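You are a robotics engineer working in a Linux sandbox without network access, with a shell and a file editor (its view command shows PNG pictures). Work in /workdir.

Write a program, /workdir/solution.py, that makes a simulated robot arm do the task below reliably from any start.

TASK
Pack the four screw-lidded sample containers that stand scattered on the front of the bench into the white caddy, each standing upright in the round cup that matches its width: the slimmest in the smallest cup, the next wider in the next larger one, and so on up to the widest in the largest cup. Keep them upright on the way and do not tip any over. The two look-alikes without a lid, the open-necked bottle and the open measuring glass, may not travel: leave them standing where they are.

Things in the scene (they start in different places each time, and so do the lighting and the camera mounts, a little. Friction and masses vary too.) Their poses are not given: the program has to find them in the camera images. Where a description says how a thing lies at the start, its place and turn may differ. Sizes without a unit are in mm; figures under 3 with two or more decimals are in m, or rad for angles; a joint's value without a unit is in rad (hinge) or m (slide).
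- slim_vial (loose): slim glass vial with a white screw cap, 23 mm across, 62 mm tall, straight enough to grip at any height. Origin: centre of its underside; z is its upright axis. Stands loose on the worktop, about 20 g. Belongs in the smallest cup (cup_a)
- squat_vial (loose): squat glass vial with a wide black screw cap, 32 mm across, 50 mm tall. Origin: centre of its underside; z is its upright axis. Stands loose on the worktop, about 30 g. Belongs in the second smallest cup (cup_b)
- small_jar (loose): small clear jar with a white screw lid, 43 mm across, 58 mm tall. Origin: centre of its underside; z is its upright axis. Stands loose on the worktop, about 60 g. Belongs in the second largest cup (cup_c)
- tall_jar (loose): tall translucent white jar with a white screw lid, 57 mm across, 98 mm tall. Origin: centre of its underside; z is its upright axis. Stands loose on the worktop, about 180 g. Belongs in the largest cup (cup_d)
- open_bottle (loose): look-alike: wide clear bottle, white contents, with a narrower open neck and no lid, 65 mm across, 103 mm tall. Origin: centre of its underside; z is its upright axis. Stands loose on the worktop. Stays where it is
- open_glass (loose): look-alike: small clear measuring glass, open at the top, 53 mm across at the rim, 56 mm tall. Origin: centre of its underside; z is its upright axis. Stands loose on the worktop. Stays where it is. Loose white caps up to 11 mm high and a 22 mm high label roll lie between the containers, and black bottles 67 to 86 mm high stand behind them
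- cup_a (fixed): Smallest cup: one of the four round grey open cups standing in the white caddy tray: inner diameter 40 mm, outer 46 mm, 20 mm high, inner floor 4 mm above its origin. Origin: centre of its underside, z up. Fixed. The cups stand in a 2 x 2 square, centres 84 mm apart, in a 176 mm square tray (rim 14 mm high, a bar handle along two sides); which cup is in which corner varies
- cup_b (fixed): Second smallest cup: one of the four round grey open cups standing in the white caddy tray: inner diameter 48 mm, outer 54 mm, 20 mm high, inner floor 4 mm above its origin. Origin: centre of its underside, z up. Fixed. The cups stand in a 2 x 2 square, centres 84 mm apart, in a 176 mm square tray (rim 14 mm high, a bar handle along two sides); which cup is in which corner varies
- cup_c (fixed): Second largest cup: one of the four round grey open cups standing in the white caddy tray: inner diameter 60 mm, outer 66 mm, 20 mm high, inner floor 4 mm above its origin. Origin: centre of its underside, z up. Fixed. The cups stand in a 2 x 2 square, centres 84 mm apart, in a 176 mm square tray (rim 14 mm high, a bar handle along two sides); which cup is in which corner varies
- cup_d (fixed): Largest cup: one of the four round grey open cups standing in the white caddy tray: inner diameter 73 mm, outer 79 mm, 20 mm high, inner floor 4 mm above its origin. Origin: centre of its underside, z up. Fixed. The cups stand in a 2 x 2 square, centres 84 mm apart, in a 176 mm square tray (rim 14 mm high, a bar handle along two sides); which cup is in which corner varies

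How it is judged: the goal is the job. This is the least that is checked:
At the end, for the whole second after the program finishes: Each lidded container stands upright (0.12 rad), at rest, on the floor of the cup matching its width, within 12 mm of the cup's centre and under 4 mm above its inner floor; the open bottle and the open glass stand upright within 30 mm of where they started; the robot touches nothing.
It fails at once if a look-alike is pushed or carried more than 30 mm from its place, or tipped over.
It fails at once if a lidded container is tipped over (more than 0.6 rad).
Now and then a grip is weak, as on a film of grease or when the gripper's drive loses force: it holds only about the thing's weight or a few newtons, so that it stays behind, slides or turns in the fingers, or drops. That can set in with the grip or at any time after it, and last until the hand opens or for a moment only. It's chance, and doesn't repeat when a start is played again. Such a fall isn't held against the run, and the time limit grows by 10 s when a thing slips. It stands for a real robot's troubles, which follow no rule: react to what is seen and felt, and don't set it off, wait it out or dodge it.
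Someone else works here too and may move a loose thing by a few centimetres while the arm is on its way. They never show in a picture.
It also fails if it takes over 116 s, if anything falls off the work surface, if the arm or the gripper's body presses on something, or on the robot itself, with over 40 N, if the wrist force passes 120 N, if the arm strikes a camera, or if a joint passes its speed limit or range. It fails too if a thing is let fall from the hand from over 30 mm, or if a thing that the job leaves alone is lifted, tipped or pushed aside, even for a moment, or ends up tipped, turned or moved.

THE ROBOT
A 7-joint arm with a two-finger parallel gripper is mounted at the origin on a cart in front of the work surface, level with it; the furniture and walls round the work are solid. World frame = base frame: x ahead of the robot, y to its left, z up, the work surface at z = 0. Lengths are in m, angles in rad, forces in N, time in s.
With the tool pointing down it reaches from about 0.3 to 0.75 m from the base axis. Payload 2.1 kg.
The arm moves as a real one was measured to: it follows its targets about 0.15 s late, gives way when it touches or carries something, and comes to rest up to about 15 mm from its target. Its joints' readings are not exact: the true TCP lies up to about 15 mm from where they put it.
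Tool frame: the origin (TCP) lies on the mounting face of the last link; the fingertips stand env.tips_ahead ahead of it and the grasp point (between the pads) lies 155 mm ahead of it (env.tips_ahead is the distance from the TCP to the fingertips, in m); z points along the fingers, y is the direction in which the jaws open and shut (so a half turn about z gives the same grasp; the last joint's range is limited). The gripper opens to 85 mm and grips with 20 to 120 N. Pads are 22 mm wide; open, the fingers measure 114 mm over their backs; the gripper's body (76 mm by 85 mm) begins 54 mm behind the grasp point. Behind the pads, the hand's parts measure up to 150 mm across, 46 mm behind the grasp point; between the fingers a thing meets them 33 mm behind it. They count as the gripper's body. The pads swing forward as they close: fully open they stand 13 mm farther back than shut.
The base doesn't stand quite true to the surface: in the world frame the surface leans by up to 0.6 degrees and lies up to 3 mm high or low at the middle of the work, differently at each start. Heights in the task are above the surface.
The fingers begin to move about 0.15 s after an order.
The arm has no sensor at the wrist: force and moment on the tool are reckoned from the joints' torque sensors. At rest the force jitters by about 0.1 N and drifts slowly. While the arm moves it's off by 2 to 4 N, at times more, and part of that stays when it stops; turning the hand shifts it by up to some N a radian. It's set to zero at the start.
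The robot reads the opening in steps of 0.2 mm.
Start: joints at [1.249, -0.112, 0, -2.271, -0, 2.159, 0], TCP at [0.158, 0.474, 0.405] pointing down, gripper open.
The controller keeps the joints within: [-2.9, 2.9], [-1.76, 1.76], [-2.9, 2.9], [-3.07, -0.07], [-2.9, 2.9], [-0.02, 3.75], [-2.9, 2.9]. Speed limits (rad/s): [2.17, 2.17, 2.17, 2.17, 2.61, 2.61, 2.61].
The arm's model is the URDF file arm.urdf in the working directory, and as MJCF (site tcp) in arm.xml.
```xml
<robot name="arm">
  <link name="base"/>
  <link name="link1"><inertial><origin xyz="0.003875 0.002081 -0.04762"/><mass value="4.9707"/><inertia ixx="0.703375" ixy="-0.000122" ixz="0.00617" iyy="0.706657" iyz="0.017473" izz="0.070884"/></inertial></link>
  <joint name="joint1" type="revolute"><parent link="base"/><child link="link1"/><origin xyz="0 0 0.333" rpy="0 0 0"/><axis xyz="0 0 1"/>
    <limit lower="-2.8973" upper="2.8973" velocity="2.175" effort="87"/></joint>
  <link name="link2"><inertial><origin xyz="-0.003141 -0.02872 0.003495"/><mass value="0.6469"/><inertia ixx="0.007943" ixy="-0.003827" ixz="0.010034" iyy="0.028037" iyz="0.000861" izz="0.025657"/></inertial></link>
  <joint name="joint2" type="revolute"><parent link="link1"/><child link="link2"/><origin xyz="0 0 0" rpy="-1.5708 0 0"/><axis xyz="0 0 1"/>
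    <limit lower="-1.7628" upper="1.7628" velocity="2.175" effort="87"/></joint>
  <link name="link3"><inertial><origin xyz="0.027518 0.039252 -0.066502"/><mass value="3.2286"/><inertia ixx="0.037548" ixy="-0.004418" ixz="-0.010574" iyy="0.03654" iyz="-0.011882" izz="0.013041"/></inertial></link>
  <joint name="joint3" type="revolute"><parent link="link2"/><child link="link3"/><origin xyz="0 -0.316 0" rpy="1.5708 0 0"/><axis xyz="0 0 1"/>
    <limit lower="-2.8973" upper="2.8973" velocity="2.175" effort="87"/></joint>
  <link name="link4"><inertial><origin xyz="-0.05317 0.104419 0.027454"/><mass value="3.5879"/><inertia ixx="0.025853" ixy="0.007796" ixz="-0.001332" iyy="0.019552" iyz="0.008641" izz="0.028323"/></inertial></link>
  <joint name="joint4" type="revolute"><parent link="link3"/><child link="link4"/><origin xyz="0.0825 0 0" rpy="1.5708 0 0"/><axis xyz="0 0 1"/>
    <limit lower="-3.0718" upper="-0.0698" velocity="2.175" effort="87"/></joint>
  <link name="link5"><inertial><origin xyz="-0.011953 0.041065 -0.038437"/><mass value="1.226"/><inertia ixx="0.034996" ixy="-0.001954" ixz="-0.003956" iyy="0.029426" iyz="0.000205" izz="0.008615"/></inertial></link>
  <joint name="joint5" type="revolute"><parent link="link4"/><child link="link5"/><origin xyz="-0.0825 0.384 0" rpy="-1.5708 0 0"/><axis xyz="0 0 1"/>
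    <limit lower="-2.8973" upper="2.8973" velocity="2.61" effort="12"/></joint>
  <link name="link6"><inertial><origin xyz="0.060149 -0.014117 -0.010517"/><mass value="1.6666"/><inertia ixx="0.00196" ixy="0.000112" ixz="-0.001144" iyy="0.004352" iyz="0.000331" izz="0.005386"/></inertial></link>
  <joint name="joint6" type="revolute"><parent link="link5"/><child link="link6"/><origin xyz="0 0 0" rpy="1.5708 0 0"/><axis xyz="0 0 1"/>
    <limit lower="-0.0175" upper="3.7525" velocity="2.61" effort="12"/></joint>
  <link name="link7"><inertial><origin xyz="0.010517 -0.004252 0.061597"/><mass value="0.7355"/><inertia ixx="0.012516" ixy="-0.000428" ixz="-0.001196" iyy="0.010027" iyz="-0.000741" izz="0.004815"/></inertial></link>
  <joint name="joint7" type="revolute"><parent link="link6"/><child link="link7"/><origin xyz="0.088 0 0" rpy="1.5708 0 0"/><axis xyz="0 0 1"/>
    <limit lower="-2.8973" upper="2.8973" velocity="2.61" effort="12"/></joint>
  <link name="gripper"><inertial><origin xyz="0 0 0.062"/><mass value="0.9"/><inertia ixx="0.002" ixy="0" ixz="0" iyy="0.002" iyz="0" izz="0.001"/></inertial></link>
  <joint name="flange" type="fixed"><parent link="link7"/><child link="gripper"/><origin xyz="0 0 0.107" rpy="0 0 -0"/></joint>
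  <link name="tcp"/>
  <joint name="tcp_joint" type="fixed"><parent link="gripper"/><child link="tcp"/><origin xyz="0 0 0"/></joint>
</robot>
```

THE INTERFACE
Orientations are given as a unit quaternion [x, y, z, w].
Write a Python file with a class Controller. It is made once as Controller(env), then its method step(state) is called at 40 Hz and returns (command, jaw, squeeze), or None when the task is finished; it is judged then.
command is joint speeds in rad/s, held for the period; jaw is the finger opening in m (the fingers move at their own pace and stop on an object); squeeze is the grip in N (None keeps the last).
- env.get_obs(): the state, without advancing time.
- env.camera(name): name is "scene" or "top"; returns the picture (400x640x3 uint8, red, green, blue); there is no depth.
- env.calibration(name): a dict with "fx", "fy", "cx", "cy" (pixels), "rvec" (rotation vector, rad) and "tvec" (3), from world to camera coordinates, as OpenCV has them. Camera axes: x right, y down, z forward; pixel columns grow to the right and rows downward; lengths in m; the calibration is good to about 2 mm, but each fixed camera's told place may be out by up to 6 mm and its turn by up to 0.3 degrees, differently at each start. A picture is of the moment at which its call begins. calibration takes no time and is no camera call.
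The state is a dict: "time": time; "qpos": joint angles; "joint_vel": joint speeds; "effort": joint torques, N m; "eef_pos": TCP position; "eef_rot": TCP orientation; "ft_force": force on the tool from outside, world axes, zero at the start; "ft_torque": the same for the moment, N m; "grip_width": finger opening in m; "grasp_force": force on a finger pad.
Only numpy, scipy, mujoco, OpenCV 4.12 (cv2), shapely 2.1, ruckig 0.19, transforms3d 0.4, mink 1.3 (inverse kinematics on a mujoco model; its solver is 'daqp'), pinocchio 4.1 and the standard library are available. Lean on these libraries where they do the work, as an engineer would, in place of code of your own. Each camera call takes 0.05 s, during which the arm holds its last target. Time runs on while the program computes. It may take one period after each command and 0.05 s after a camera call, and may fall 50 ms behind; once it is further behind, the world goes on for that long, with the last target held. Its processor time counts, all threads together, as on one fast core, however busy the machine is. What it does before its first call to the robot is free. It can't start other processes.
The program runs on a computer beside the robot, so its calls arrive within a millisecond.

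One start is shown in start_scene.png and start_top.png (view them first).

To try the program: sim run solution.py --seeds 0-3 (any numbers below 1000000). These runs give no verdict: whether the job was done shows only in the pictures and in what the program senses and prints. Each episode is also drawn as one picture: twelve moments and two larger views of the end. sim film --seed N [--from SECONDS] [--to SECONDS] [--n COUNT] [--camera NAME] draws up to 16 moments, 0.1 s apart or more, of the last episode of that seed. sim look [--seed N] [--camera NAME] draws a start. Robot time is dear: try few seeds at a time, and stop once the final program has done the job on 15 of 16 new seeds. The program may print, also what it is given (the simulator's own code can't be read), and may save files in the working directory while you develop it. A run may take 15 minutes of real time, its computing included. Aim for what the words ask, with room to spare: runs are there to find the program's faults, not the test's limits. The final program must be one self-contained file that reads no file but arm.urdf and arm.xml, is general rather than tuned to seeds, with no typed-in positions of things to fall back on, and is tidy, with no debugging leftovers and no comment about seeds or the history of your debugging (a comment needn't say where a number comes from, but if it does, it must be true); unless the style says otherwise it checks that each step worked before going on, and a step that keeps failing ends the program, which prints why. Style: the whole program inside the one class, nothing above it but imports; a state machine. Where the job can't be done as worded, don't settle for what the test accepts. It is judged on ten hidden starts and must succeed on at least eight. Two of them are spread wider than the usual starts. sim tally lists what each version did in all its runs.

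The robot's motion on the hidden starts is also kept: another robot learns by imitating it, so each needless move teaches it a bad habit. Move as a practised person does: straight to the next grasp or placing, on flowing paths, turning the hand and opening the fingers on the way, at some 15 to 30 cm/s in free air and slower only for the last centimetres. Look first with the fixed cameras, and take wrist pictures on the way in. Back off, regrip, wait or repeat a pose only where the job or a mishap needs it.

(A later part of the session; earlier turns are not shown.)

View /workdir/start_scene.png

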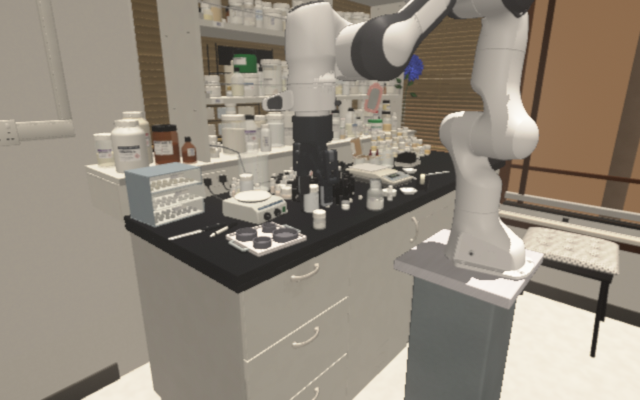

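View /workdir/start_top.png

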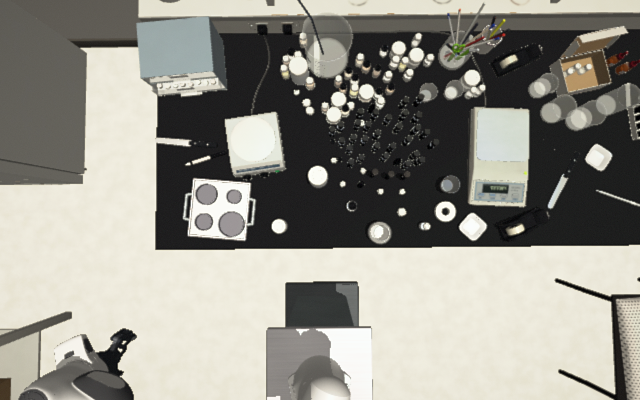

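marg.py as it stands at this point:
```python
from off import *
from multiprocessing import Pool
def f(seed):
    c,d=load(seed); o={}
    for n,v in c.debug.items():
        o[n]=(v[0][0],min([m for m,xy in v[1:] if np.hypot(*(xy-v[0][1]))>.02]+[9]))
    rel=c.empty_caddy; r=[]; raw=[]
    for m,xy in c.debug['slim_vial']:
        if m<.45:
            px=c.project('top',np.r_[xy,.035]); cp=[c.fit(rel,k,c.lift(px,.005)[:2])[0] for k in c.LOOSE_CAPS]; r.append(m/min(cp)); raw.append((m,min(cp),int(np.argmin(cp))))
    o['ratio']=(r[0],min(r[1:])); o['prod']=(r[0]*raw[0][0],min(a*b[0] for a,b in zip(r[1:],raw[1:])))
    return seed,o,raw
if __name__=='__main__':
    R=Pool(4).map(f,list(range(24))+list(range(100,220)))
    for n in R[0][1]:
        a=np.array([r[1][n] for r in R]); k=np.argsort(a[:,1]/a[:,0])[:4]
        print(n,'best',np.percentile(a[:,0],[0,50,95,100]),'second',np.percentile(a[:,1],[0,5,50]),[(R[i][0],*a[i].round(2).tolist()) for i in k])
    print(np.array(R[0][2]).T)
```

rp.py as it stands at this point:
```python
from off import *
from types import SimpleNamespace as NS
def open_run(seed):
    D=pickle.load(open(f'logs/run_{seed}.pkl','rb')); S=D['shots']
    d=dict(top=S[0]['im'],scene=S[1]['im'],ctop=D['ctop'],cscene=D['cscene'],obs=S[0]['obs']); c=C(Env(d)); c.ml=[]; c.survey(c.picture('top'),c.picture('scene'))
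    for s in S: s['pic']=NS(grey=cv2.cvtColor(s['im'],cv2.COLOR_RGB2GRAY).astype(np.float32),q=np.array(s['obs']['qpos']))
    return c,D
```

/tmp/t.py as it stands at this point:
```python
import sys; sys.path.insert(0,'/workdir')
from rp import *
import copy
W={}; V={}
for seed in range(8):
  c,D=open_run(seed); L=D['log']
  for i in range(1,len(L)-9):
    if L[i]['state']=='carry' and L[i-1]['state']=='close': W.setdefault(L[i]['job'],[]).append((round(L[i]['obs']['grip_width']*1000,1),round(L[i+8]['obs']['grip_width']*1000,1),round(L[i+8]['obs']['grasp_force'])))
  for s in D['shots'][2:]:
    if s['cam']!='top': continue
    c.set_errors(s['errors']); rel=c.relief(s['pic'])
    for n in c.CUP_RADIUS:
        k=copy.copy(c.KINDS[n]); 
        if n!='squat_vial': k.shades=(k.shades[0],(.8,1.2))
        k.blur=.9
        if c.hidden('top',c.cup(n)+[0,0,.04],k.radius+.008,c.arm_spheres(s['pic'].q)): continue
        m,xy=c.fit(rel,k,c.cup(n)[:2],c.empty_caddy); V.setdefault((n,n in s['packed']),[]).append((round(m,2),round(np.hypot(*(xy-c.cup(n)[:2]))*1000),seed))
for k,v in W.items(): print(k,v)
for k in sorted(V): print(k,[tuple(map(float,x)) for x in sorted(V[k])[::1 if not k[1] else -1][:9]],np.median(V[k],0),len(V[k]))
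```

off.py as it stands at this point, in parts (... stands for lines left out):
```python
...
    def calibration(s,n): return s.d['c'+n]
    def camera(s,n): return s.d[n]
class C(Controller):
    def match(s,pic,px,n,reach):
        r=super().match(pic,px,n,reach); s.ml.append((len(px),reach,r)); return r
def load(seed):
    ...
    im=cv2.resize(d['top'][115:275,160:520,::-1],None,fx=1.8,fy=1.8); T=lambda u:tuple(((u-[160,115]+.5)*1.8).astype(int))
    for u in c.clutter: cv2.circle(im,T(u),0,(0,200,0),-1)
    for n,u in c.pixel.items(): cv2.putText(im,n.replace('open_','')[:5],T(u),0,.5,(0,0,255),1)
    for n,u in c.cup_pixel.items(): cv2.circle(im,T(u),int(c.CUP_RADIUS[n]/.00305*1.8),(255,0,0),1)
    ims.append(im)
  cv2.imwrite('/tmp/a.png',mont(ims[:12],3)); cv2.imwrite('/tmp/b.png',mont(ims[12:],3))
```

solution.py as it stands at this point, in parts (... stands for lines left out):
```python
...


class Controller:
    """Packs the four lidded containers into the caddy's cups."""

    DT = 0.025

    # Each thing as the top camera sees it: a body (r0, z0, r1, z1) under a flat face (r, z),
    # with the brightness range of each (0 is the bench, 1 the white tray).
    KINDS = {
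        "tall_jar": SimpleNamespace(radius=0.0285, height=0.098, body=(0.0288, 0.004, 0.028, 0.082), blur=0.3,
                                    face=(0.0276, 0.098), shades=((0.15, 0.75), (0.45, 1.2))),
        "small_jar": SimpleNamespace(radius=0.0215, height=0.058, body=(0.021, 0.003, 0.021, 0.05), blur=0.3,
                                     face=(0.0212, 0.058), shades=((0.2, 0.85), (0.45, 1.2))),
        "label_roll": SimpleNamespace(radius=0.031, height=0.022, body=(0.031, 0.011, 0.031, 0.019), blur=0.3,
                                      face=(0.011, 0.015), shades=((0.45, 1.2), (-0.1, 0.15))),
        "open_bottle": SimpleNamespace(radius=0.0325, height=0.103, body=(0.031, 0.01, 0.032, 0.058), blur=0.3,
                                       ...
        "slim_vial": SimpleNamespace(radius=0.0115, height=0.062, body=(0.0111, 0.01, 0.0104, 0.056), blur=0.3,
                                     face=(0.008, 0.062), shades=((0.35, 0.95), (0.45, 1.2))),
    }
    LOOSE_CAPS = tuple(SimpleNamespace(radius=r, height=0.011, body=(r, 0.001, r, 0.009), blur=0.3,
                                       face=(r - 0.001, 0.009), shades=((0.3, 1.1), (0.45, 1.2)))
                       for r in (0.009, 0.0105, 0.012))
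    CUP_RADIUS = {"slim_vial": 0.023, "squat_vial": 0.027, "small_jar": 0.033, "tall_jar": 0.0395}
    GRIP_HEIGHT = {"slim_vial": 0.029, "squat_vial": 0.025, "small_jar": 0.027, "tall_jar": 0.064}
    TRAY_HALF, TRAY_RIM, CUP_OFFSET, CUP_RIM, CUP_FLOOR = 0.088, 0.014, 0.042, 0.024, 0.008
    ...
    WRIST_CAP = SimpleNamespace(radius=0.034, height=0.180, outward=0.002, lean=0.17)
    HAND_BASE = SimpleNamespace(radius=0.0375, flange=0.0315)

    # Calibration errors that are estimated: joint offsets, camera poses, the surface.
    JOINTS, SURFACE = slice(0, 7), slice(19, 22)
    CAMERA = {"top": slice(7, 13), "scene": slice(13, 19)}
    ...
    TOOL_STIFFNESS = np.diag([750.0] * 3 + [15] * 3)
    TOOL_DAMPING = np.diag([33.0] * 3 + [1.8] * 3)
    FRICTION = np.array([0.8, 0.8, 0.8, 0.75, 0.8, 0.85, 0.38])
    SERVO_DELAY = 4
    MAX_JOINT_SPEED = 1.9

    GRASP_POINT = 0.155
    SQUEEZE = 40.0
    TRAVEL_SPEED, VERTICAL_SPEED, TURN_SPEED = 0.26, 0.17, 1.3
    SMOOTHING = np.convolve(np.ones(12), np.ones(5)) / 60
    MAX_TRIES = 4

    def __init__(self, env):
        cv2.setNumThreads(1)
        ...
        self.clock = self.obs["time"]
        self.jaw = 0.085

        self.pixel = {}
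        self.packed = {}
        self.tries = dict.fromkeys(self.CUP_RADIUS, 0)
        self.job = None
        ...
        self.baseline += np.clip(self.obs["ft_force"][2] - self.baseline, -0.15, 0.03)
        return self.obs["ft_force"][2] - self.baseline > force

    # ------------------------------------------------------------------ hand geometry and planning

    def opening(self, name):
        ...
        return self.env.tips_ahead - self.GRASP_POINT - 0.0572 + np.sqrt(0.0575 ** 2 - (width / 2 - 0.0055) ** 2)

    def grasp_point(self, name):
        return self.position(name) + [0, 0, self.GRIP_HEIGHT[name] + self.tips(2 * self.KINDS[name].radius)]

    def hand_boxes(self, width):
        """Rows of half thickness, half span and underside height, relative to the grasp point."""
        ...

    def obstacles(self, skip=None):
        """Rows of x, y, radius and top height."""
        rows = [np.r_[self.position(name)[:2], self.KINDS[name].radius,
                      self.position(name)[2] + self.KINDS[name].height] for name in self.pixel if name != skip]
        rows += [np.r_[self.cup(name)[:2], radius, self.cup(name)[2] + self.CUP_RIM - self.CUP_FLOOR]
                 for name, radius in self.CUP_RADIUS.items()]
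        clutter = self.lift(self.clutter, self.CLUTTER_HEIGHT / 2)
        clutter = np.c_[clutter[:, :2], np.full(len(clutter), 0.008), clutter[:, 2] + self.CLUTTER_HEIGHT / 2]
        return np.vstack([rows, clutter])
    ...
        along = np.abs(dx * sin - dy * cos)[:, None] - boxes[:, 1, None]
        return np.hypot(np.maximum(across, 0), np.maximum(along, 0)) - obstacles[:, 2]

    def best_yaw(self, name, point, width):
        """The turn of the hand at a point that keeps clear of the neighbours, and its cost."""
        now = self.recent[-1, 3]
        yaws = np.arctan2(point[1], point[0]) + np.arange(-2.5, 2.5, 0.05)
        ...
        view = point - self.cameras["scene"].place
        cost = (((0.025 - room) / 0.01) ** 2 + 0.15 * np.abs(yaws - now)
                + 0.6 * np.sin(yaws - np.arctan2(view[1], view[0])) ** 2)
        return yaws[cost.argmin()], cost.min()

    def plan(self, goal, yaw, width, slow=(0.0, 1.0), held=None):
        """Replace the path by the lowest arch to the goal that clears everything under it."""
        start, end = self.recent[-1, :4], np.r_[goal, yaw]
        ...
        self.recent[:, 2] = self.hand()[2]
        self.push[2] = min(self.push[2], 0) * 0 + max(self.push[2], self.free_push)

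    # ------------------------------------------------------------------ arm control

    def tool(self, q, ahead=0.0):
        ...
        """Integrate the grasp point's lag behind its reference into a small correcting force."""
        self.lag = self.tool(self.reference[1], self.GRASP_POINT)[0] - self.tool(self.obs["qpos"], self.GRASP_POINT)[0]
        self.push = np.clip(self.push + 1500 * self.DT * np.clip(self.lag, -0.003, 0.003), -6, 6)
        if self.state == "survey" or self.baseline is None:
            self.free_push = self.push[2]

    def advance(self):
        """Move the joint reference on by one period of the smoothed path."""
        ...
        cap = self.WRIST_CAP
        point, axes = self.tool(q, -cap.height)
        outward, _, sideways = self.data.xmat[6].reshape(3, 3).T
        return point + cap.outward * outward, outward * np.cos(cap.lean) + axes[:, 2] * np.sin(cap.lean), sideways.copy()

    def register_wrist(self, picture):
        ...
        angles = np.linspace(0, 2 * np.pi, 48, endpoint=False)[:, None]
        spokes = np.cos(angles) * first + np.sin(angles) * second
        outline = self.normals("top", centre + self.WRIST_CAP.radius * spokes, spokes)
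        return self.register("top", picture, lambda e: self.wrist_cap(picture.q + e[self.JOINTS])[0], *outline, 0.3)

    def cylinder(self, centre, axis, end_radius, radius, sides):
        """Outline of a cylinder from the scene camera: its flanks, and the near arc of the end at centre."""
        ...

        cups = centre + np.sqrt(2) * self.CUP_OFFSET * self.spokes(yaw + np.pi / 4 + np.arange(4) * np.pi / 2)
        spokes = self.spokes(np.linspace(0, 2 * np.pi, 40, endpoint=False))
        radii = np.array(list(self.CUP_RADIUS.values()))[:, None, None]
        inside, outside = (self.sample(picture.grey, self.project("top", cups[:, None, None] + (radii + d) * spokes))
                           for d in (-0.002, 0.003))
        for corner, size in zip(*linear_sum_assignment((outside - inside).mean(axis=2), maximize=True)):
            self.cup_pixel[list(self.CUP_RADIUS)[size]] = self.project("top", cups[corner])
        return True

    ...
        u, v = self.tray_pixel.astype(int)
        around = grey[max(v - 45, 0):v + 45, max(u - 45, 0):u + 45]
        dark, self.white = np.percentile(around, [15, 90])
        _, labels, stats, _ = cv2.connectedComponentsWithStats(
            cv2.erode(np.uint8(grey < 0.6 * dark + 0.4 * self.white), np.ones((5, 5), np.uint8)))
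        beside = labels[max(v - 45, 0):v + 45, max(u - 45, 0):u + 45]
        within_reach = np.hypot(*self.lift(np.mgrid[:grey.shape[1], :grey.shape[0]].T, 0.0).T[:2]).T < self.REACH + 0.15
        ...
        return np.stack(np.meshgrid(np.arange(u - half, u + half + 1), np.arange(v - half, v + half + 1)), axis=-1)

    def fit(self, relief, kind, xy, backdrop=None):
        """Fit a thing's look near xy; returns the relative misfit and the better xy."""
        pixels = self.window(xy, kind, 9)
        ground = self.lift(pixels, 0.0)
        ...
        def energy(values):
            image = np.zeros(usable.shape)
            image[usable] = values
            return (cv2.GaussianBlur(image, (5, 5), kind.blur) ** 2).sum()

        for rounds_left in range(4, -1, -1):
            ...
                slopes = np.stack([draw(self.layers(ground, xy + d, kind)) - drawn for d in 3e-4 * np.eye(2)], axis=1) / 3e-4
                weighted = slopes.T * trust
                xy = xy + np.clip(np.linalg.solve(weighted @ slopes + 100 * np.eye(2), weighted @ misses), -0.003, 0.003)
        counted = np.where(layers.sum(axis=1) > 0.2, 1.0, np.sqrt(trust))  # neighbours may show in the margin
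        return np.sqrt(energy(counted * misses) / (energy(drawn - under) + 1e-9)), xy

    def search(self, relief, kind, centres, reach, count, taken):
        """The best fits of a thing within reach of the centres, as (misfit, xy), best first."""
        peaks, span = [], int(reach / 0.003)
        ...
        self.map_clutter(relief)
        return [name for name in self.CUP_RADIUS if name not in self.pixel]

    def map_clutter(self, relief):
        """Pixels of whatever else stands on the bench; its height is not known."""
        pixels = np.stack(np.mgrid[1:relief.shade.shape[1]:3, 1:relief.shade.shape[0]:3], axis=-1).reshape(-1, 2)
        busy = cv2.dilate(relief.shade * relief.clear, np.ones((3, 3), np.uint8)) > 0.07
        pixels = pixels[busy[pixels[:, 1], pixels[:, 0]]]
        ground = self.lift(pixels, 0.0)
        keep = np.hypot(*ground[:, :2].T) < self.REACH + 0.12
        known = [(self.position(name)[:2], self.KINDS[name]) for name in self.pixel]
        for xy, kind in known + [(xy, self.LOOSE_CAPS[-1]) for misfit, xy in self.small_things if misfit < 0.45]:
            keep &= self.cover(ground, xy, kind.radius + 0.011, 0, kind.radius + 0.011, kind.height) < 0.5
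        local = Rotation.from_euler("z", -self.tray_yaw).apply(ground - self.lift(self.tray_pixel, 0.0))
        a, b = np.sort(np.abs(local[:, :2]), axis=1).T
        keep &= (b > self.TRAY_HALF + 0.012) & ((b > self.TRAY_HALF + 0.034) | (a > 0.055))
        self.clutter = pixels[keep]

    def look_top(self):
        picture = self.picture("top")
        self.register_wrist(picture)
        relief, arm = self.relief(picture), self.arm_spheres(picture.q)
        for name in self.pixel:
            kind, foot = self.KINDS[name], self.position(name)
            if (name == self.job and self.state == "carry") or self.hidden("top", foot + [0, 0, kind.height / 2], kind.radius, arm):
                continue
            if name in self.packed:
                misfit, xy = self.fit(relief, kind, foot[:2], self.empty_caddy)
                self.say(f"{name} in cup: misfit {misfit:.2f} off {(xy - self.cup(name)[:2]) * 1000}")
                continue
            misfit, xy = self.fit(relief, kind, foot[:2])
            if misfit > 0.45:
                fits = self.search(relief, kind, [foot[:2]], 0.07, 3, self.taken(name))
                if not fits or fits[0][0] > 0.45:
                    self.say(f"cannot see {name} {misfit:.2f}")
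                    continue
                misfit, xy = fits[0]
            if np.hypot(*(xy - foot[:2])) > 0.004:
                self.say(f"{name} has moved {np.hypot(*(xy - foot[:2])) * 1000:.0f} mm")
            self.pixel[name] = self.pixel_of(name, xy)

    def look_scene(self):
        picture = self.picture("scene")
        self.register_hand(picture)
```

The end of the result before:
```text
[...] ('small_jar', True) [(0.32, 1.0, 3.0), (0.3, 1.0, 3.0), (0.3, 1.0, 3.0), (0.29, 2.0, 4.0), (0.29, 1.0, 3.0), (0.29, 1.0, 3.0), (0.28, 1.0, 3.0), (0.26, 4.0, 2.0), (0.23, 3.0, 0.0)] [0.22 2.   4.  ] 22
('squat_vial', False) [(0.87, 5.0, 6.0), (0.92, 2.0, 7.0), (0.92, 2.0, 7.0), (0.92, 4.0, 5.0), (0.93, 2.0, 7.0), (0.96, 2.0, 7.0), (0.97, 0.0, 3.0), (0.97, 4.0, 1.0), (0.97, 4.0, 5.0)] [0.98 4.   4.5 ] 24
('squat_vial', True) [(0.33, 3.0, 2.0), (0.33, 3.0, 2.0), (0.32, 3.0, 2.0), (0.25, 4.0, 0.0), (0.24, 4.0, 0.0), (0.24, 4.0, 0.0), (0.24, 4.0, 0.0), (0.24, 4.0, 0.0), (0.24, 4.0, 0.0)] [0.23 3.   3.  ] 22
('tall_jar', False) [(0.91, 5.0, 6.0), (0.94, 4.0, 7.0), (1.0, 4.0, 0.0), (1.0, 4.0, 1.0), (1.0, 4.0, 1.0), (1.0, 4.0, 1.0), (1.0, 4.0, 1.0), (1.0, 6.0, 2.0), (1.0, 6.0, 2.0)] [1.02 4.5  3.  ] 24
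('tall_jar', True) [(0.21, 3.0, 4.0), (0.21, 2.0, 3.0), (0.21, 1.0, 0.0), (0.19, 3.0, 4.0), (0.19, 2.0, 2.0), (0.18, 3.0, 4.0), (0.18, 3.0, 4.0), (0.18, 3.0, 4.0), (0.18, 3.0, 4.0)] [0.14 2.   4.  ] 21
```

```bash
cd /workdir; cp solution.py v1_solution.py; python - <<'E'
s=open('solution.py').read()
def between(a,b,new):
    global s
    i=s.index(a); j=s.index(b,i); s=s[:i]+new+s[j:]
def rep(a,b):
    global s
    assert a in s,a
    s=s.replace(a,b)

between('    """Packs the four','    DT = 0.025','''    """Packs the four lidded containers into the caddy's cups.

    States: survey -> (reach -> close -> carry -> release) for each container -> withdraw -> done.
    A mishap leads to withdraw, for a fresh look and another try, or to probe, to feel for the cup.

    Things are found in the top picture by fitting a drawing of each. A Kalman filter estimates the
    errors of the joint readings, the cameras and the surface from outlines seen on the way: the cap
    of the wrist, the base of the hand, the tray and the jars. Poses are (x, y, z, yaw) of the grasp
    point, with the hand pointing down.
    """

''')
between('    # Each thing as the top','    LOOSE_CAPS','''    # Each thing as the top camera sees it: a body (r0, z0, r1, z1) under a flat face (r, z), the range
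    # of shades of both (0 is the bench, 1 the white tray), the blur (pixels) under which a drawing is
    # compared with the picture, and the largest misfit that still counts as the thing.
    KINDS = {
        "tall_jar": SimpleNamespace(
            radius=0.0285, height=0.098, body=(0.0288, 0.004, 0.028, 0.082), face=(0.0276, 0.098),
            shades=((0.15, 0.75), (0.45, 1.2)), blur=0.3, misfit=0.24),
        "small_jar": SimpleNamespace(
            radius=0.0215, height=0.058, body=(0.021, 0.003, 0.021, 0.05), face=(0.0212, 0.058),
            shades=((0.2, 0.85), (0.45, 1.2)), blur=0.3, misfit=0.26),
        "label_roll": SimpleNamespace(
            radius=0.031, height=0.022, body=(0.031, 0.011, 0.031, 0.019), face=(0.011, 0.015),
            shades=((0.45, 1.2), (-0.1, 0.15)), blur=0.3, misfit=0.28),
        "open_bottle": SimpleNamespace(
            radius=0.0325, height=0.103, body=(0.031, 0.01, 0.032, 0.058), face=(0.018, 0.103),
            shades=((0.25, 0.8), (0.25, 0.95)), blur=0.8, misfit=0.42),
        "open_glass": SimpleNamespace(
            radius=0.0265, height=0.056, body=(0.0205, 0.001, 0.027, 0.054), face=(0.018, 0.01),
            shades=((0.1, 0.4), (0.2, 0.65)), blur=0.8, misfit=0.35),
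        "squat_vial": SimpleNamespace(
            radius=0.016, height=0.05, body=(0.0155, 0.013, 0.0142, 0.031), face=(0.0135, 0.05),
            shades=((0.45, 1.1), (-0.08, 0.03)), blur=0.9, misfit=0.6),
        "slim_vial": SimpleNamespace(
            radius=0.0115, height=0.062, body=(0.0111, 0.01, 0.0104, 0.056), face=(0.008, 0.062),
            shades=((0.35, 0.95), (0.45, 1.2)), blur=0.3, misfit=0.27),
    }
''')
between('    CUP_RADIUS =','    # Calibration errors','''
    # For each container: its cup's outer radius, the height of the fingertips above its underside,
    # and the narrowest opening of a sound grip (a narrower one has caught it by the edge).
    JOBS = {
        "slim_vial": SimpleNamespace(cup_radius=0.023, tips=0.029, narrowest=0.0200),
        "squat_vial": SimpleNamespace(cup_radius=0.027, tips=0.025, narrowest=0.0262),
        "small_jar": SimpleNamespace(cup_radius=0.033, tips=0.027, narrowest=0.0358),
        "tall_jar": SimpleNamespace(cup_radius=0.0395, tips=0.064, narrowest=0.0495),
    }

    TRAY_HALF, TRAY_RIM, CUP_OFFSET = 0.088, 0.014, 0.042
    CUP_FLOOR, CUP_RIM = 0.010, 0.026  # above the bench: the cups stand on the tray's floor
    CLUTTER_HEIGHT = 0.1
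    REACH = 0.75

    # Markers on the arm: the dark disc on top of the wrist, and the black base of the hand.
    WRIST_CAP = SimpleNamespace(radius=0.034, height=0.182, sideways=0.002, lean=0.17)
    HAND_BASE = SimpleNamespace(radius=0.0375, flange=0.0315)

''')
rep("    MAX_TRIES = 4\n","    OVERTRAVEL = 0.006\n    MAX_TRIES = 4\n")
rep("    SERVO_DELAY = 4\n","    SERVO_DELAY = 4  # periods\n")
between("        self.pixel = {}\n        self.packed","    # ------------------------------------------------------------------ hand geometry",'''        self.pixel = {}  # where the top camera sees the top of each known thing
        self.cup_pixel = {}
        self.packed = {}  # container -> whether it has been seen standing in its cup
        self.tries = dict.fromkeys(self.JOBS, 0)
        self.job = None
        self.goal = start[:4]
        self.shot = None  # the camera that takes a picture in the next period
        self.free_force = None
        self.enter("survey")

    # ------------------------------------------------------------------ state machine

    def step(self, state):
        self.obs = state
        self.track()
        if np.linalg.norm(self.lag) > 0.03:
            self.give_up("the arm is blocked")
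        else:
            getattr(self, "state_" + self.state)()
        if self.state == "done":
            return None
        return self.servo(), self.jaw, self.SQUEEZE

    def enter(self, state):
        self.state, self.entered = state, self.obs["time"]
        self.shot = self.free_force = None

    def elapsed(self):
        return self.obs["time"] - self.entered

    def say(self, text):
        print(f"{self.obs['time']:5.1f} s  {text}")

    def give_up(self, reason):
        self.say("stopping: " + reason)
        self.enter("done")

    def state_survey(self):
        missing = self.survey(self.picture("top"), self.picture("scene"))
        if not missing:
            self.fetch_next()
        elif self.elapsed() > 2:
            self.give_up("cannot find " + ", ".join(missing))

    def fetch_next(self):
        """Start on the container that is freest and nearest the caddy's end of the bench."""
        todo = [name for name in self.JOBS if name not in self.packed]
        if not todo:
            self.withdraw([self.cup(name) for name, seen in self.packed.items() if not seen], 0.03)
            return
        self.job = name = min(todo, key=lambda name: (
            self.best_pose(name, self.grasp_point(name), self.opening(name))[1]
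            + 3 * np.linalg.norm(self.position(name) - self.cameras["scene"].place)))
        self.tries[name] += 1
        if self.tries[name] > self.MAX_TRIES:
            self.give_up(f"{name} is still not packed after {self.MAX_TRIES} tries")
            return
        self.say("fetching " + name)
        self.enter("reach")
        self.head_for_container()
        self.set_out = self.hand()
        self.last_look_due = True
        first = sum(self.tries.values()) == 1
        self.calibration_shots = [(0.36, "top"), (0.26, "scene"), (0.17, "top"), (0.03, "scene")] if first else []

    def head_for_container(self):
        name = self.job
        self.plan(self.best_pose(name, self.grasp_point(name), self.opening(name))[0], self.opening(name), (0.025, 0.08))

    def state_reach(self):
        name = self.job
        if np.linalg.norm(self.hand() - self.set_out) > 0.055:
            self.jaw = self.opening(name)
        camera, self.shot = self.shot, None
        if camera == "scene":
            self.register_hand(self.picture("scene"))
        elif camera == "top":
            moved, missed = self.look()
            if name in missed:
                self.back_off(f"{name} is not where it was")
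                return
            if moved:
                self.head_for_container()
        if camera:
            self.steer(self.grasp_point(name))

        if self.last_look_due and self.about_to_hide(name):
            self.last_look_due, self.shot = False, "top"
        elif self.calibration_shots and np.hypot(*(self.goal - self.smoothed())[:2]) < self.calibration_shots[0][0]:
            self.shot = self.calibration_shots.pop(0)[1]

        if self.touching(6.0):
            self.halt()
            self.back_off(f"a finger touched something on the way down to {name}")
        elif self.remaining() < 0.003 and np.hypot(*self.lag[:2]) < 0.003:
            self.jaw = 0.0
            self.enter("close")
        elif self.elapsed() > 12:
            self.back_off(f"the hand does not come to rest at {name}")

    def state_close(self):
        name, width = self.job, self.obs["grip_width"]
        if 0.06 < self.elapsed() < 0.09:
            self.look()
        firm = self.obs["grasp_force"] > 0.6 * self.SQUEEZE
        if firm and self.JOBS[name].narrowest < width < 2 * self.KINDS[name].radius + 0.003:
            self.grip_width = width
            self.hang = self.hand()[2] - self.position(name)[2]
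            del self.pixel[name]
            self.enter("carry")
            pose = self.best_pose(name, self.set_down_point(name), self.release_opening(name))[0]
            self.plan(pose, width, (0.028, 0.045), held=name)
        elif firm or width < 0.01 or self.elapsed() > 1.2:
            self.complaint = f"no sound grip on {name} ({width * 1000:.0f} mm, {self.obs['grasp_force']:.0f} N)"
            self.jaw = self.opening(name)
            self.enter("reopen")

    def state_reopen(self):
        if self.obs["grip_width"] > self.jaw - 0.01 or self.elapsed() > 1.0:
            self.back_off(self.complaint)

    def state_carry(self):
        if self.dropped():
            return
        if self.touching(3.5) or self.remaining() < 0.0003:
            self.halt()
            self.first_touch = self.hand()[2]
            if self.first_touch - self.goal[2] - self.OVERTRAVEL < 0.011:
                self.let_go()
            else:
                self.say(f"{self.job} touched down early: it has slid in the fingers or is on the rim")
                across = np.array([np.cos(self.goal[3]), np.sin(self.goal[3]), 0, 0])
                self.probes = [self.goal + shift * across for shift in (0.006, -0.006, 0.0)]
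                self.probe_next()

    def probe_next(self):
        """Lift a little, shift across the jaws and come down again."""
        here, self.goal = self.recent[-1, :4], self.probes.pop(0)
        above = np.r_[self.goal[:2], self.first_touch + 0.008, self.goal[3]]
        self.follow([here, np.r_[here[:2], above[2:]], above, self.goal], 0.03)
        self.enter("probe")

    def state_probe(self):
        if self.dropped() or self.elapsed() < 0.6:
            return
        if self.touching(3.5) or self.remaining() < 0.0003:
            self.halt()
            if self.hand()[2] < self.first_touch - 0.008 or not self.probes:
                self.let_go()
            else:
                self.probe_next()

    def dropped(self):
        if self.obs["grip_width"] > 0.6 * self.grip_width:
            return False
        self.back_off(f"{self.job} has slipped from the fingers")
        return True

    def let_go(self):
        self.jaw = self.release_opening(self.job)
        self.enter("release")

    def state_release(self):
        name = self.job
        if name not in self.packed:
            self.pixel[name] = self.pixel_of(name, self.cup(name)[:2])
            self.packed[name] = False
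            self.register_hand(self.picture("scene"))
            self.look()
        elif self.obs["grip_width"] > self.grip_width + 0.005:
            self.fetch_next()
        elif self.elapsed() > 2:
            self.give_up("the hand does not open")

    def back_off(self, reason):
        self.say(reason)
        self.jaw = self.opening(self.job)
        below = np.r_[self.hand()[:2], 0.0]
        self.withdraw([self.position(self.job) if self.job in self.pixel else below], 0.06)

    def withdraw(self, spots, radius):
        """Move the least that gives the top camera a clear view of some spots on the bench."""
        here = self.recent[-1, :4]
        ways = self.spokes(np.arctan2(here[1], here[0]) + np.pi + np.array([0, -0.5, 0.5, -1, 1, -1.5, 1.5]))
        for distance, way in itertools.product(np.arange(0.04, 0.25, 0.02), ways):
            pose = np.r_[here[:2] + distance * way[:2], max(here[2], 0.16), here[3]]
            arm = self.skeleton(pose)
            if np.hypot(*pose[:2]) > 0.33 and not any(self.hidden("top", spot + [0, 0, 0.04], radius, arm) for spot in spots):
                break
        self.enter("withdraw")
        self.plan(pose, self.jaw)

    def state_withdraw(self):
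        if self.remaining() > 0.004:
            return
        missed = self.look(thorough=True)[1]
        lost = [name for name in self.JOBS if name in missed]
        if lost and self.remaining() < 0.0003 and self.elapsed() > 3:
            self.give_up("cannot see " + ", ".join(lost) + " standing on the bench or in the right cup")
        elif lost:
            return
        elif len(self.packed) < len(self.JOBS):
            self.fetch_next()
        else:
            self.say("all four containers are packed")
            self.enter("done")

    def touching(self, force):
        """Whether the last, vertical part of a move has met something."""
        upward, offset = self.obs["ft_force"][2], self.hand() - self.goal[:3]
        if self.free_force is None:
            if np.hypot(*offset[:2]) < 0.008 and offset[2] < 0.06:
                self.free_force = upward
            return False
        self.free_force += np.clip(upward - self.free_force, -0.15, 0.03)
        return upward - self.free_force > force

    def about_to_hide(self, name):
        kind = self.KINDS[name]
        middle = self.position(name) + [0, 0, kind.height / 2]
        return self.hidden("top", middle, kind.radius + 0.012, self.skeleton(self.smoothed()))

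''')
rep("self.GRIP_HEIGHT[name] + self.tips(2 * self.KINDS[name].radius)]\n","""self.JOBS[name].tips + self.tips(2 * self.KINDS[name].radius)]

    def set_down_point(self, name):
        return self.cup(name) + [0, 0, self.hang - self.OVERTRAVEL]
""")
between("        rows = [np.r_[self.position(name)[:2]","        clutter = self.lift(",'''        rows = [np.r_[self.position(name)[:2], self.KINDS[name].radius, self.position(name)[2] + self.KINDS[name].height
                      + (self.CUP_FLOOR if name in self.packed else 0)] for name in self.pixel if name != skip]
        rows += [np.r_[self.cup(name)[:2], job.cup_radius, self.cup(name)[2] + self.CUP_RIM - self.CUP_FLOOR]
                 for name, job in self.JOBS.items()]
''')
rep('''    def best_yaw(self, name, point, width):
        """The turn of the hand at a point that keeps clear of the neighbours, and its cost."""''','''    def best_pose(self, name, point, width):
        """The pose at a point, and its cost: clear of the neighbours, turned little, side on to the scene camera."""''')
rep("return yaws[cost.argmin()], cost.min()","return np.r_[point, yaws[cost.argmin()]], cost.min()")
between("    def plan(self","    # ------------------------------------------------------------------ arm control",'''    def plan(self, goal, width, slow=(0.0, 1.0), held=None):
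        """Head for the goal along the lowest arch that clears everything; slow is (last length, its speed)."""
        start, self.goal = self.recent[-1, :4], goal
        distance, turn = np.hypot(*(goal - start)[:2]), abs(goal[3] - start[3])
        corners = [start]
        if distance > 0.004 or turn > 0.05:
            share = np.linspace(0, 1, 2 + int(distance / 0.012) + int(turn / 0.15))
            line = start + share[:, None] * (goal - start)
            obstacles = self.obstacles()
            near = shapely.distance(shapely.LineString(line[[0, -1], :2]), shapely.points(obstacles[:, :2])) < 0.13
            obstacles, boxes = obstacles[near], self.hand_boxes(max(width, self.obs["grip_width"]))
            if held:
                boxes = np.vstack([boxes, [self.KINDS[held].radius, self.KINDS[held].radius, -self.hang]])
            under = self.gaps(line[:, :2], line[:, 3], boxes, obstacles) < 0.015
            needed = (under * (obstacles[:, 3] - boxes[:, 2, None])).max(axis=(1, 2), initial=0.0)
            needed = np.maximum(needed, self.CUP_RIM - boxes[:, 2].min()) + 0.028
            needed[[0, -1]] = np.maximum(needed[[0, -1]], [start[2], goal[2]])
            hull = shapely.MultiPoint(np.r_[np.c_[share, needed], [[0, -1], [1, -1]]]).convex_hull
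            for s, z in sorted(corner for corner in set(hull.exterior.coords) if corner[1] > -1):
                corner = start + s * (goal - start)
                corner[2] = z
                corners.append(corner)
        if corners[-1][2] > goal[2] + slow[0]:
            corners.append(goal + [0, 0, slow[0], 0])
        self.follow(corners + [goal], [self.TRAVEL_SPEED] * (len(corners) - 1) + [min(slow[1], self.TRAVEL_SPEED)])

    def follow(self, corners, speeds):
        """Replace the path by straight legs through some poses; smoothing rounds the corners later."""
        legs = np.diff(corners, axis=0)
        times = np.max([np.linalg.norm(legs[:, :3], axis=1) / speeds,
                        np.abs(legs[:, 2]) / self.VERTICAL_SPEED, np.abs(legs[:, 3]) / self.TURN_SPEED], axis=0)
        times = np.r_[0, np.cumsum(times)]
        ticks = np.arange(1, times[-1] / self.DT + 1) * self.DT
        self.path = np.stack([np.interp(ticks, times, column) for column in np.transpose(corners)], axis=1)

    def steer(self, point):
        """Bend the rest of the path to a slightly better estimate of its end."""
        change = np.r_[point - self.goal[:3], 0]
        self.goal = self.goal + change
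        if len(self.path):
            self.path = self.path + np.minimum(np.arange(1, len(self.path) + 1) / min(len(self.path), 8), 1)[:, None] * change
        else:
            self.path = self.goal[None]

    def smoothed(self):
        return self.SMOOTHING @ self.recent[:, :4]

    def remaining(self):
        return np.inf if len(self.path) else np.linalg.norm((self.smoothed() - self.recent[-1, :4])[:3])

    def halt(self):
        """Drop the path and stay at the height the hand has reached."""
        self.path = np.empty((0, 4))
        self.recent[:] = self.SMOOTHING @ self.recent
        self.recent[:, 2] = self.hand()[2]

''')
rep("""        if self.state == "survey" or self.baseline is None:
            self.free_push = self.push[2]
""","")
rep("""        return point + cap.outward * outward, outward * np.cos(cap.lean) + axes[:, 2] * np.sin(cap.lean), sideways.copy()""",
"""        slanted = outward * np.cos(cap.lean) + axes[:, 2] * np.sin(cap.lean)
        return point + cap.sideways * sideways, slanted, sideways.copy()""")
rep("""        return self.register("top", picture, lambda e: self.wrist_cap(picture.q + e[self.JOINTS])[0], *outline, 0.3)
""","""        if not self.register("top", picture, lambda e: self.wrist_cap(picture.q + e[self.JOINTS])[0], *outline, 0.3):
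            self.covariance[self.JOINTS, self.JOINTS] += 0.1 * np.diag(self.PRIOR[self.JOINTS] ** 2)  # search wider next time
""")
rep("np.array(list(self.CUP_RADIUS.values()))","np.array([job.cup_radius for job in self.JOBS.values()])")
rep("list(self.CUP_RADIUS)[size]","list(self.JOBS)[size]")
rep("""        counted = np.where(layers.sum(axis=1) > 0.2, 1.0, np.sqrt(trust))  # neighbours may show in the margin
        return np.sqrt(energy(counted * misses) / (energy(drawn - under) + 1e-9)), xy
""","""        if backdrop is None:  # neighbours may show in the margin
            return np.sqrt(energy(np.where(layers.sum(axis=1) > 0.2, 1, np.sqrt(trust)) * misses) / energy(drawn)), xy
        face = layers[:, 1] > 0.7  # in the caddy only the lid stands out
        return np.sqrt(energy(face * misses) / energy(face * (drawn - under))), xy
""")
rep("return (cv2.GaussianBlur(image, (5, 5), kind.blur) ** 2).sum()","return (cv2.GaussianBlur(image, (5, 5), kind.blur) ** 2).sum() + 1e-9")
rep('''"""Fit a thing's look near xy; returns the relative misfit and the better xy."""''','''"""Fit a thing's drawing near xy, on the bench or a backdrop; returns the relative misfit and the better xy."""''')
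between("    def search(self","    def map_clutter",'''    def search(self, relief, name, centres, reach):
        """The free places within reach of the centres that look most like a thing, as (misfit, xy), best first."""
        kind, span = self.KINDS[name], int(reach / 0.003)
        shade = cv2.GaussianBlur(relief.shade * relief.clear, (5, 5), 0.8)
        peaks = []
        for centre in centres:
            template = self.layers(self.lift(self.window(centre, kind, 5), 0.0), centre, kind) @ np.mean(kind.shades, axis=1)
            template = cv2.GaussianBlur(np.float32(template), (5, 5), 0.8)
            area = self.sample(shade, self.window(centre, kind, 5 + span))
            cost = cv2.matchTemplate(area, template, cv2.TM_SQDIFF)
            cost /= 2 * cv2.matchTemplate(area, template, cv2.TM_CCORR).clip(0) + cost
            rows, columns = np.nonzero((cost == cv2.erode(cost, np.ones((7, 7)))) & (cost < 0.6))
            pixels = self.project("top", np.r_[centre, kind.height / 2]) + np.c_[columns, rows] - span
            peaks += zip(cost[rows, columns], self.lift(pixels, kind.height / 2)[:, :2])
        taken = [(self.position(other)[:2], self.KINDS[other].radius + 0.5 * kind.radius) for other in self.pixel if other != name]
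        taken += [(self.cup(other)[:2], 0.05 + 0.5 * kind.radius) for other in self.JOBS]
        fits, count = [], (10 if kind.radius < 0.02 else 5) if len(centres) > 1 else 3
        for _, xy in sorted(peaks, key=lambda peak: peak[0]):
            if len(fits) < count and np.hypot(*xy) < self.REACH and all(np.hypot(*(xy - at)) > gap for at, gap in taken):
                taken.append((xy, 0.015))
                fits.append(self.fit(relief, kind, xy))
        return sorted(fits, key=lambda found: found[0])

    def cap_misfit(self, relief, xy):
        """How badly a loose cap fits the blob that a slim vial at xy would make."""
        at = self.lift(self.project("top", np.r_[xy, 0.035]), 0.005)[:2]
        return min(self.fit(relief, cap, at)[0] for cap in self.LOOSE_CAPS)

    def find(self, relief, name, near=None):
        """Where a thing stands, near a place or anywhere on the front of the bench, or None."""
        tiles = [np.array(xy) for xy in itertools.product((0.41, 0.55, 0.69), np.arange(-0.56, 0.57, 0.14))
                 if np.hypot(*xy) < self.REACH + 0.08]
        fits = self.search(relief, name, tiles if near is None else [near], 0.08)
        fits = [(misfit, xy) for misfit, xy in fits if misfit < self.KINDS[name].misfit]
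        if name == "slim_vial":
            fits = [(misfit ** 2 / self.cap_misfit(relief, xy), xy) for misfit, xy in fits]
            fits = sorted((found for found in fits if found[0] < 0.27), key=lambda found: found[0])
        return fits[0][1] if fits else None

    def survey(self, top, scene):
        """Find everything in the first pictures; returns what was needed but not found."""
        self.pixel = {}
        if not self.find_caddy(top):
            return ["the caddy"]
        self.learn_bench(top)
        self.register_tray(scene)
        self.register_hand(scene)
        self.first_relief = relief = self.relief(top)
        for name in self.KINDS:
            xy = self.find(relief, name)
            if xy is not None:
                self.pixel[name] = self.pixel_of(name, xy)
        for name in ("tall_jar", "small_jar", "squat_vial"):
            if name in self.pixel:
                self.register_thing(scene, name)
        self.map_clutter(relief)
        return [name for name in self.JOBS if name not in self.pixel]

''')
s=s[:s.index("    def map_clutter")]+'''    def map_clutter(self, relief):
        """Pixels of whatever else stands on the bench, bar the loose caps; its height is not known."""
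        shade = relief.shade * relief.clear
        _, labels, stats, centres = cv2.connectedComponentsWithStats(np.uint8(shade > 0.3))
        for label in np.nonzero((stats[:, cv2.CC_STAT_AREA] > 20) & (stats[:, cv2.CC_STAT_AREA] < 80))[0]:
            cv2.circle(shade, centres[label].round().astype(int), 5, 0, -1)
        pixels = np.stack(np.mgrid[1:shade.shape[1]:3, 1:shade.shape[0]:3], axis=-1).reshape(-1, 2)
        pixels = pixels[cv2.dilate(shade, np.ones((3, 3), np.uint8))[pixels[:, 1], pixels[:, 0]] > 0.07]
        ground = self.lift(pixels, 0.0)
        keep = np.ones(len(pixels), bool)
        for name in self.pixel:
            radius, height = self.KINDS[name].radius + 0.011, self.KINDS[name].height
            keep &= self.cover(ground, self.position(name)[:2], radius, 0, radius, height) < 0.5
        local = Rotation.from_euler("z", -self.tray_yaw).apply(ground - self.lift(self.tray_pixel, 0.0))
        along, out = np.sort(np.abs(local[:, :2]), axis=1).T
        keep &= out > self.TRAY_HALF + np.where(along < 0.055, 0.034, 0.012)  # the handles stand out mid-side
        self.clutter = pixels[keep]

    def in_cup(self, relief, name):
        """Whether a container's lid shows where it would with the container upright in its cup."""
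        kind, centre = self.KINDS[name], self.cup(name)[:2]
        misfit, xy = self.fit(relief, kind, centre, self.first_relief)
        return misfit < 0.6 and np.hypot(*(xy - centre)) < 0.011

    def look(self, thorough=False):
        """Update the calibration and all things in view from a top picture; returns the moved and the missed."""
        picture = self.picture("top")
        self.register_wrist(picture)
        relief, arm = self.relief(picture), self.arm_spheres(picture.q)
        moved, missed = [], []
        for name, kind in self.KINDS.items():
            was = self.position(name) if name in self.pixel else None
            if self.packed.get(name) or (was is None and not (thorough and name in self.JOBS)):
                continue
            if was is not None and self.hidden("top", was + [0, 0, kind.height / 2], 0.5 * kind.radius, arm):
                continue
            xy = None
            if name in self.packed or was is None:
                if self.in_cup(relief, name):
                    self.packed[name], self.pixel[name] = True, self.pixel_of(name, self.cup(name)[:2])
                    continue
            else:
                misfit, xy = self.fit(relief, kind, was[:2])
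                if misfit > kind.misfit or np.hypot(*(xy - was[:2])) > 0.003:
                    xy = self.find(relief, name, was[:2])
            if xy is None and thorough and name in self.JOBS:
                xy = self.find(relief, name)
            if xy is None:
                missed.append(name)
                continue
            if was is None or np.hypot(*(xy - was[:2])) > 0.004:
                self.say(f"{name} stands in a new place")
                moved.append(name)
            self.packed.pop(name, None)
            self.pixel[name] = self.pixel_of(name, xy)
        return moved, missed
'''
rep("        _, labels, stats, centres = cv2.conn","        _, _, stats, centres = cv2.conn")
rep("        _, labels, stats, _ = cv2.connectedComponentsWithStats(\n            cv2.erode(np.uint8(grey < 0.6 * dark + 0.4 * self.white), np.ones((5, 5), np.uint8)))","        labels = cv2.connectedComponents(cv2.erode(np.uint8(grey < 0.6 * dark + 0.4 * self.white), np.ones((5, 5))))[1]")
open('solution.py','w').write(s)
s=open('off.py').read()
s=s.replace("    def match(s,","    def search(s,rel,name,*a):\n        r=Controller.search(s,rel,name,*a); s.__dict__.setdefault('debug',{})[name]=r; return r\n    def match(s,").replace("c.CUP_RADIUS[n]","c.JOBS[n].cup_radius")
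open('off.py','w').write(s)
E
sed -i 's/empty_caddy/first_relief/g' marg.py ba.py; python marg.py; grep -n "CUP_RADIUS" solution.py
cat > /tmp/t.py <<'E'
import sys; sys.path.insert(0,'/workdir')
from rp import *
V={}; Mi={}
for seed in range(8):
  c,D=open_run(seed)
  for s in D['shots'][2:]:
    if s['cam']!='top': continue
    c.set_errors(s['errors']); rel=c.relief(s['pic']); arm=c.arm_spheres(s['pic'].q); c.pixel=s['pixel']
    for n,k in c.KINDS.items():
        if n not in s['packed'] and n in c.pixel and not (n==s['job'] and s['state']=='carry') and not c.hidden('top',c.position(n)+[0,0,k.height/2],k.radius*.5,arm):
            m,xy=c.fit(rel,k,c.position(n)[:2]); Mi.setdefault(n,[]).append((round(m,2),round(np.hypot(*(xy-c.position(n)[:2]))*1000,1),seed))
    for n in c.JOBS:
        k=c.KINDS[n]
        if c.hidden('top',c.cup(n)+[0,0,k.height/2],k.radius*.5,arm): continue
        m,xy=c.fit(rel,k,c.cup(n)[:2],c.first_relief); V.setdefault((n,n in s['packed']),[]).append((round(m,2),round(np.hypot(*(xy-c.cup(n)[:2]))*1000),seed))
for k in sorted(V): print(k,[tuple(map(float,x)) for x in sorted(V[k])[::1 if not k[1] else -1][:12]],np.median(V[k],0),len(V[k]))
for k in Mi: print(k,[tuple(map(float,x)) for x in sorted(Mi[k])[::-1][:6]],np.median(Mi[k],0),np.sort(np.array(Mi[k])[:,1])[-4:])
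E
python /tmp/t.py
```

```text
tall_jar best [0.04 0.05 0.08 0.12] second [0.15 0.19 0.24] [(151, 0.12, 0.21), (154, 0.09, 0.19), (106, 0.12, 0.25), (163, 0.07, 0.17)]
small_jar best [0.04 0.06 0.09 0.15] second [0.23 0.25 0.29] [(184, 0.15, 0.29), (151, 0.11, 0.25), (122, 0.1, 0.24), (173, 0.09, 0.23)]
label_roll best [0.06 0.09 0.12 0.13] second [0.32 0.34 0.4 ] [(171, 0.13, 0.32), (193, 0.12, 0.36), (160, 0.12, 0.37), (214, 0.13, 0.41)]
open_bottle best [0.06 0.14 0.23 0.3 ] second [0.23 0.25 0.29] [(194, 0.25, 0.25), (128, 0.3, 0.32), (212, 0.28, 0.3), (3, 0.23, 0.25)]
open_glass best [0.05 0.09 0.14 0.2 ] second [0.32 0.49 0.66] [(177, 0.19, 0.32), (151, 0.2, 0.53), (20, 0.16, 0.45), (140, 0.14, 0.44)]
squat_vial best [0.04 0.12 0.33 0.49] second [0.4  0.51 0.64] [(106, 0.39, 0.55), (146, 0.3, 0.49), (207, 0.49, 0.85), (203, 0.28, 0.51)]
slim_vial best [0.06 0.12 0.16 0.18] second [0.19 0.21 0.25] [(143, 0.18, 0.23), (216, 0.16, 0.22), (111, 0.16, 0.22), (151, 0.17, 0.25)]
ratio best [0.24 0.61 1.14 1.32] second [0.79 0.85 1.05] [(121, 1.32, 0.84), (205, 1.15, 0.81), (207, 1.31, 0.95), (111, 1.16, 0.88)]
prod best [0.02 0.07 0.12 0.18] second [0.27 0.3  0.4 ] [(111, 0.18, 0.31), (151, 0.16, 0.28), (207, 0.16, 0.33), (121, 0.16, 0.35)]
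[[0.1  0.26 0.27 0.28 0.29 0.32 0.33 0.36 0.4 ]
 [0.21 0.1  0.13 0.1  0.12 0.16 0.14 0.37 0.44]
 [2.   2.   0.   0.   0.   0.   0.   1.   2.  ]]
('slim_vial', False) [(0.09, 7.0, 4.0), (0.1, 5.0, 4.0), (0.11, 6.0, 6.0), (0.15, 5.0, 7.0), (0.15, 6.0, 6.0), (0.2, 5.0, 5.0), (0.22, 3.0, 3.0), (0.27, 4.0, 7.0), (0.27, 4.0, 7.0), (0.3, 6.0, 5.0), (0.32, 6.0, 6.0), (0.37, 6.0, 5.0)] [0.54 5.   4.  ] 28
('slim_vial', True) [(1.0, 4.0, 2.0), (1.0, 4.0, 2.0), (1.0, 4.0, 2.0), (1.0, 4.0, 2.0), (0.99, 4.0, 2.0), (0.19, 2.0, 1.0), (0.19, 2.0, 1.0), (0.18, 2.0, 1.0), (0.15, 3.0, 3.0), (0.14, 3.0, 3.0), (0.14, 2.0, 0.0), (0.14, 2.0, 0.0)] [0.14 2.   2.  ] 23
('small_jar', False) [(0.11, 6.0, 6.0), (0.16, 6.0, 6.0), (0.16, 6.0, 6.0), (0.18, 5.0, 3.0), (0.19, 5.0, 7.0), (0.2, 6.0, 7.0), (0.26, 6.0, 0.0), (0.27, 5.0, 7.0), (0.27, 6.0, 6.0), (0.38, 3.0, 4.0), (0.39, 5.0, 7.0), (0.4, 5.0, 5.0)] [1. 6. 2.] 36
('small_jar', True) [(1.83, 1.0, 5.0), (0.18, 1.0, 3.0), (0.17, 2.0, 4.0), (0.16, 4.0, 2.0), (0.16, 1.0, 3.0), (0.16, 1.0, 3.0), (0.16, 1.0, 3.0), (0.15, 1.0, 3.0), (0.15, 1.0, 3.0), (0.14, 2.0, 4.0), (0.13, 2.0, 4.0), (0.13, 2.0, 4.0)] [0.12 2.   4.  ] 24
('squat_vial', False) [(0.57, 13.0, 7.0), (0.89, 5.0, 6.0), (0.93, 2.0, 7.0), (0.93, 2.0, 7.0), (0.93, 4.0, 5.0), (0.94, 2.0, 7.0), (0.96, 2.0, 7.0), (0.96, 9.0, 5.0), (0.97, 0.0, 3.0), (0.97, 4.0, 5.0), (0.97, 4.0, 5.0), (0.98, 4.0, 1.0)] [0.99 4.   4.  ] 29
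('squat_vial', True) [(0.05, 4.0, 7.0), (0.05, 2.0, 4.0), (0.04, 4.0, 3.0), (0.04, 4.0, 3.0), (0.04, 4.0, 1.0), (0.04, 4.0, 0.0), (0.04, 4.0, 0.0), (0.04, 4.0, 0.0), (0.04, 4.0, 0.0), (0.04, 4.0, 0.0), (0.04, 4.0, 0.0), (0.04, 2.0, 4.0)] [0.04 3.   3.  ] 24
('tall_jar', False) [(0.35, 9.0, 0.0), (0.83, 9.0, 3.0), (0.86, 10.0, 3.0), (0.89, 9.0, 0.0), (0.91, 10.0, 3.0), (0.92, 7.0, 6.0), (0.94, 9.0, 0.0), (0.98, 6.0, 6.0), (0.98, 6.0, 6.0), (0.98, 7.0, 6.0), (0.98, 7.0, 7.0), (0.99, 7.0, 7.0)] [1. 8. 3.] 25
('tall_jar', True) [(0.12, 2.0, 3.0), (0.09, 3.0, 4.0), (0.08, 3.0, 4.0), (0.08, 3.0, 4.0), (0.08, 3.0, 4.0), (0.08, 3.0, 4.0), (0.08, 3.0, 4.0), (0.07, 1.0, 7.0), (0.07, 1.0, 7.0), (0.07, 1.0, 7.0), (0.07, 1.0, 7.0), (0.07, 1.0, 7.0)] [0.07 2.   4.  ] 24
tall_jar [(0.12, 0.4, 2.0), (0.09, 0.1, 2.0), (0.06, 0.4, 2.0), (0.06, 0.1, 5.0), (0.06, 0.1, 3.0), (0.06, 0.1, 2.0)] [0.05 0.   3.  ] [0.1 0.2 0.4 0.4]
small_jar [(0.32, 1.0, 0.0), (0.14, 0.2, 2.0), (0.08, 0.4, 4.0), (0.07, 0.1, 5.0), (0.06, 0.1, 7.0), (0.06, 0.0, 6.0)] [0.06 0.   2.5 ] [0.1 0.2 0.4 1. ]
label_roll [(0.12, 0.0, 6.0), (0.11, 0.0, 6.0), (0.11, 0.0, 6.0), (0.11, 0.0, 6.0), (0.11, 0.0, 6.0), (0.1, 0.0, 6.0)] [0.08 0.   3.5 ] [0. 0. 0. 0.]
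open_bottle [(0.24, 0.6, 3.0), (0.24, 0.1, 6.0), (0.24, 0.1, 3.0), (0.24, 0.0, 3.0), (0.23, 0.1, 3.0), (0.23, 0.1, 3.0)] [0.14 0.   4.  ] [0.4 0.4 0.4 0.6]
open_glass [(0.11, 0.4, 4.0), (0.11, 0.4, 0.0), (0.11, 0.3, 2.0), (0.1, 0.8, 5.0), (0.1, 0.0, 0.0), (0.09, 0.4, 4.0)] [0.08 0.   3.  ] [0.4 0.7 0.8 1.1]
squat_vial [(0.25, 0.2, 0.0), (0.24, 0.0, 3.0), (0.23, 0.0, 3.0), (0.23, 0.0, 3.0), (0.22, 0.0, 3.0), (0.22, 0.0, 3.0)] [0.09 0.   4.  ] [0.1 0.1 0.1 0.2]
slim_vial [(inf, 0.0, 3.0), (1.04, 1.4, 3.0), (0.24, 0.4, 0.0), (0.14, 0.1, 7.0), (0.14, 0.1, 7.0), (0.13, 0.1, 7.0)] [0.12 0.   4.  ] [0.1 0.1 0.4 1.4]
```

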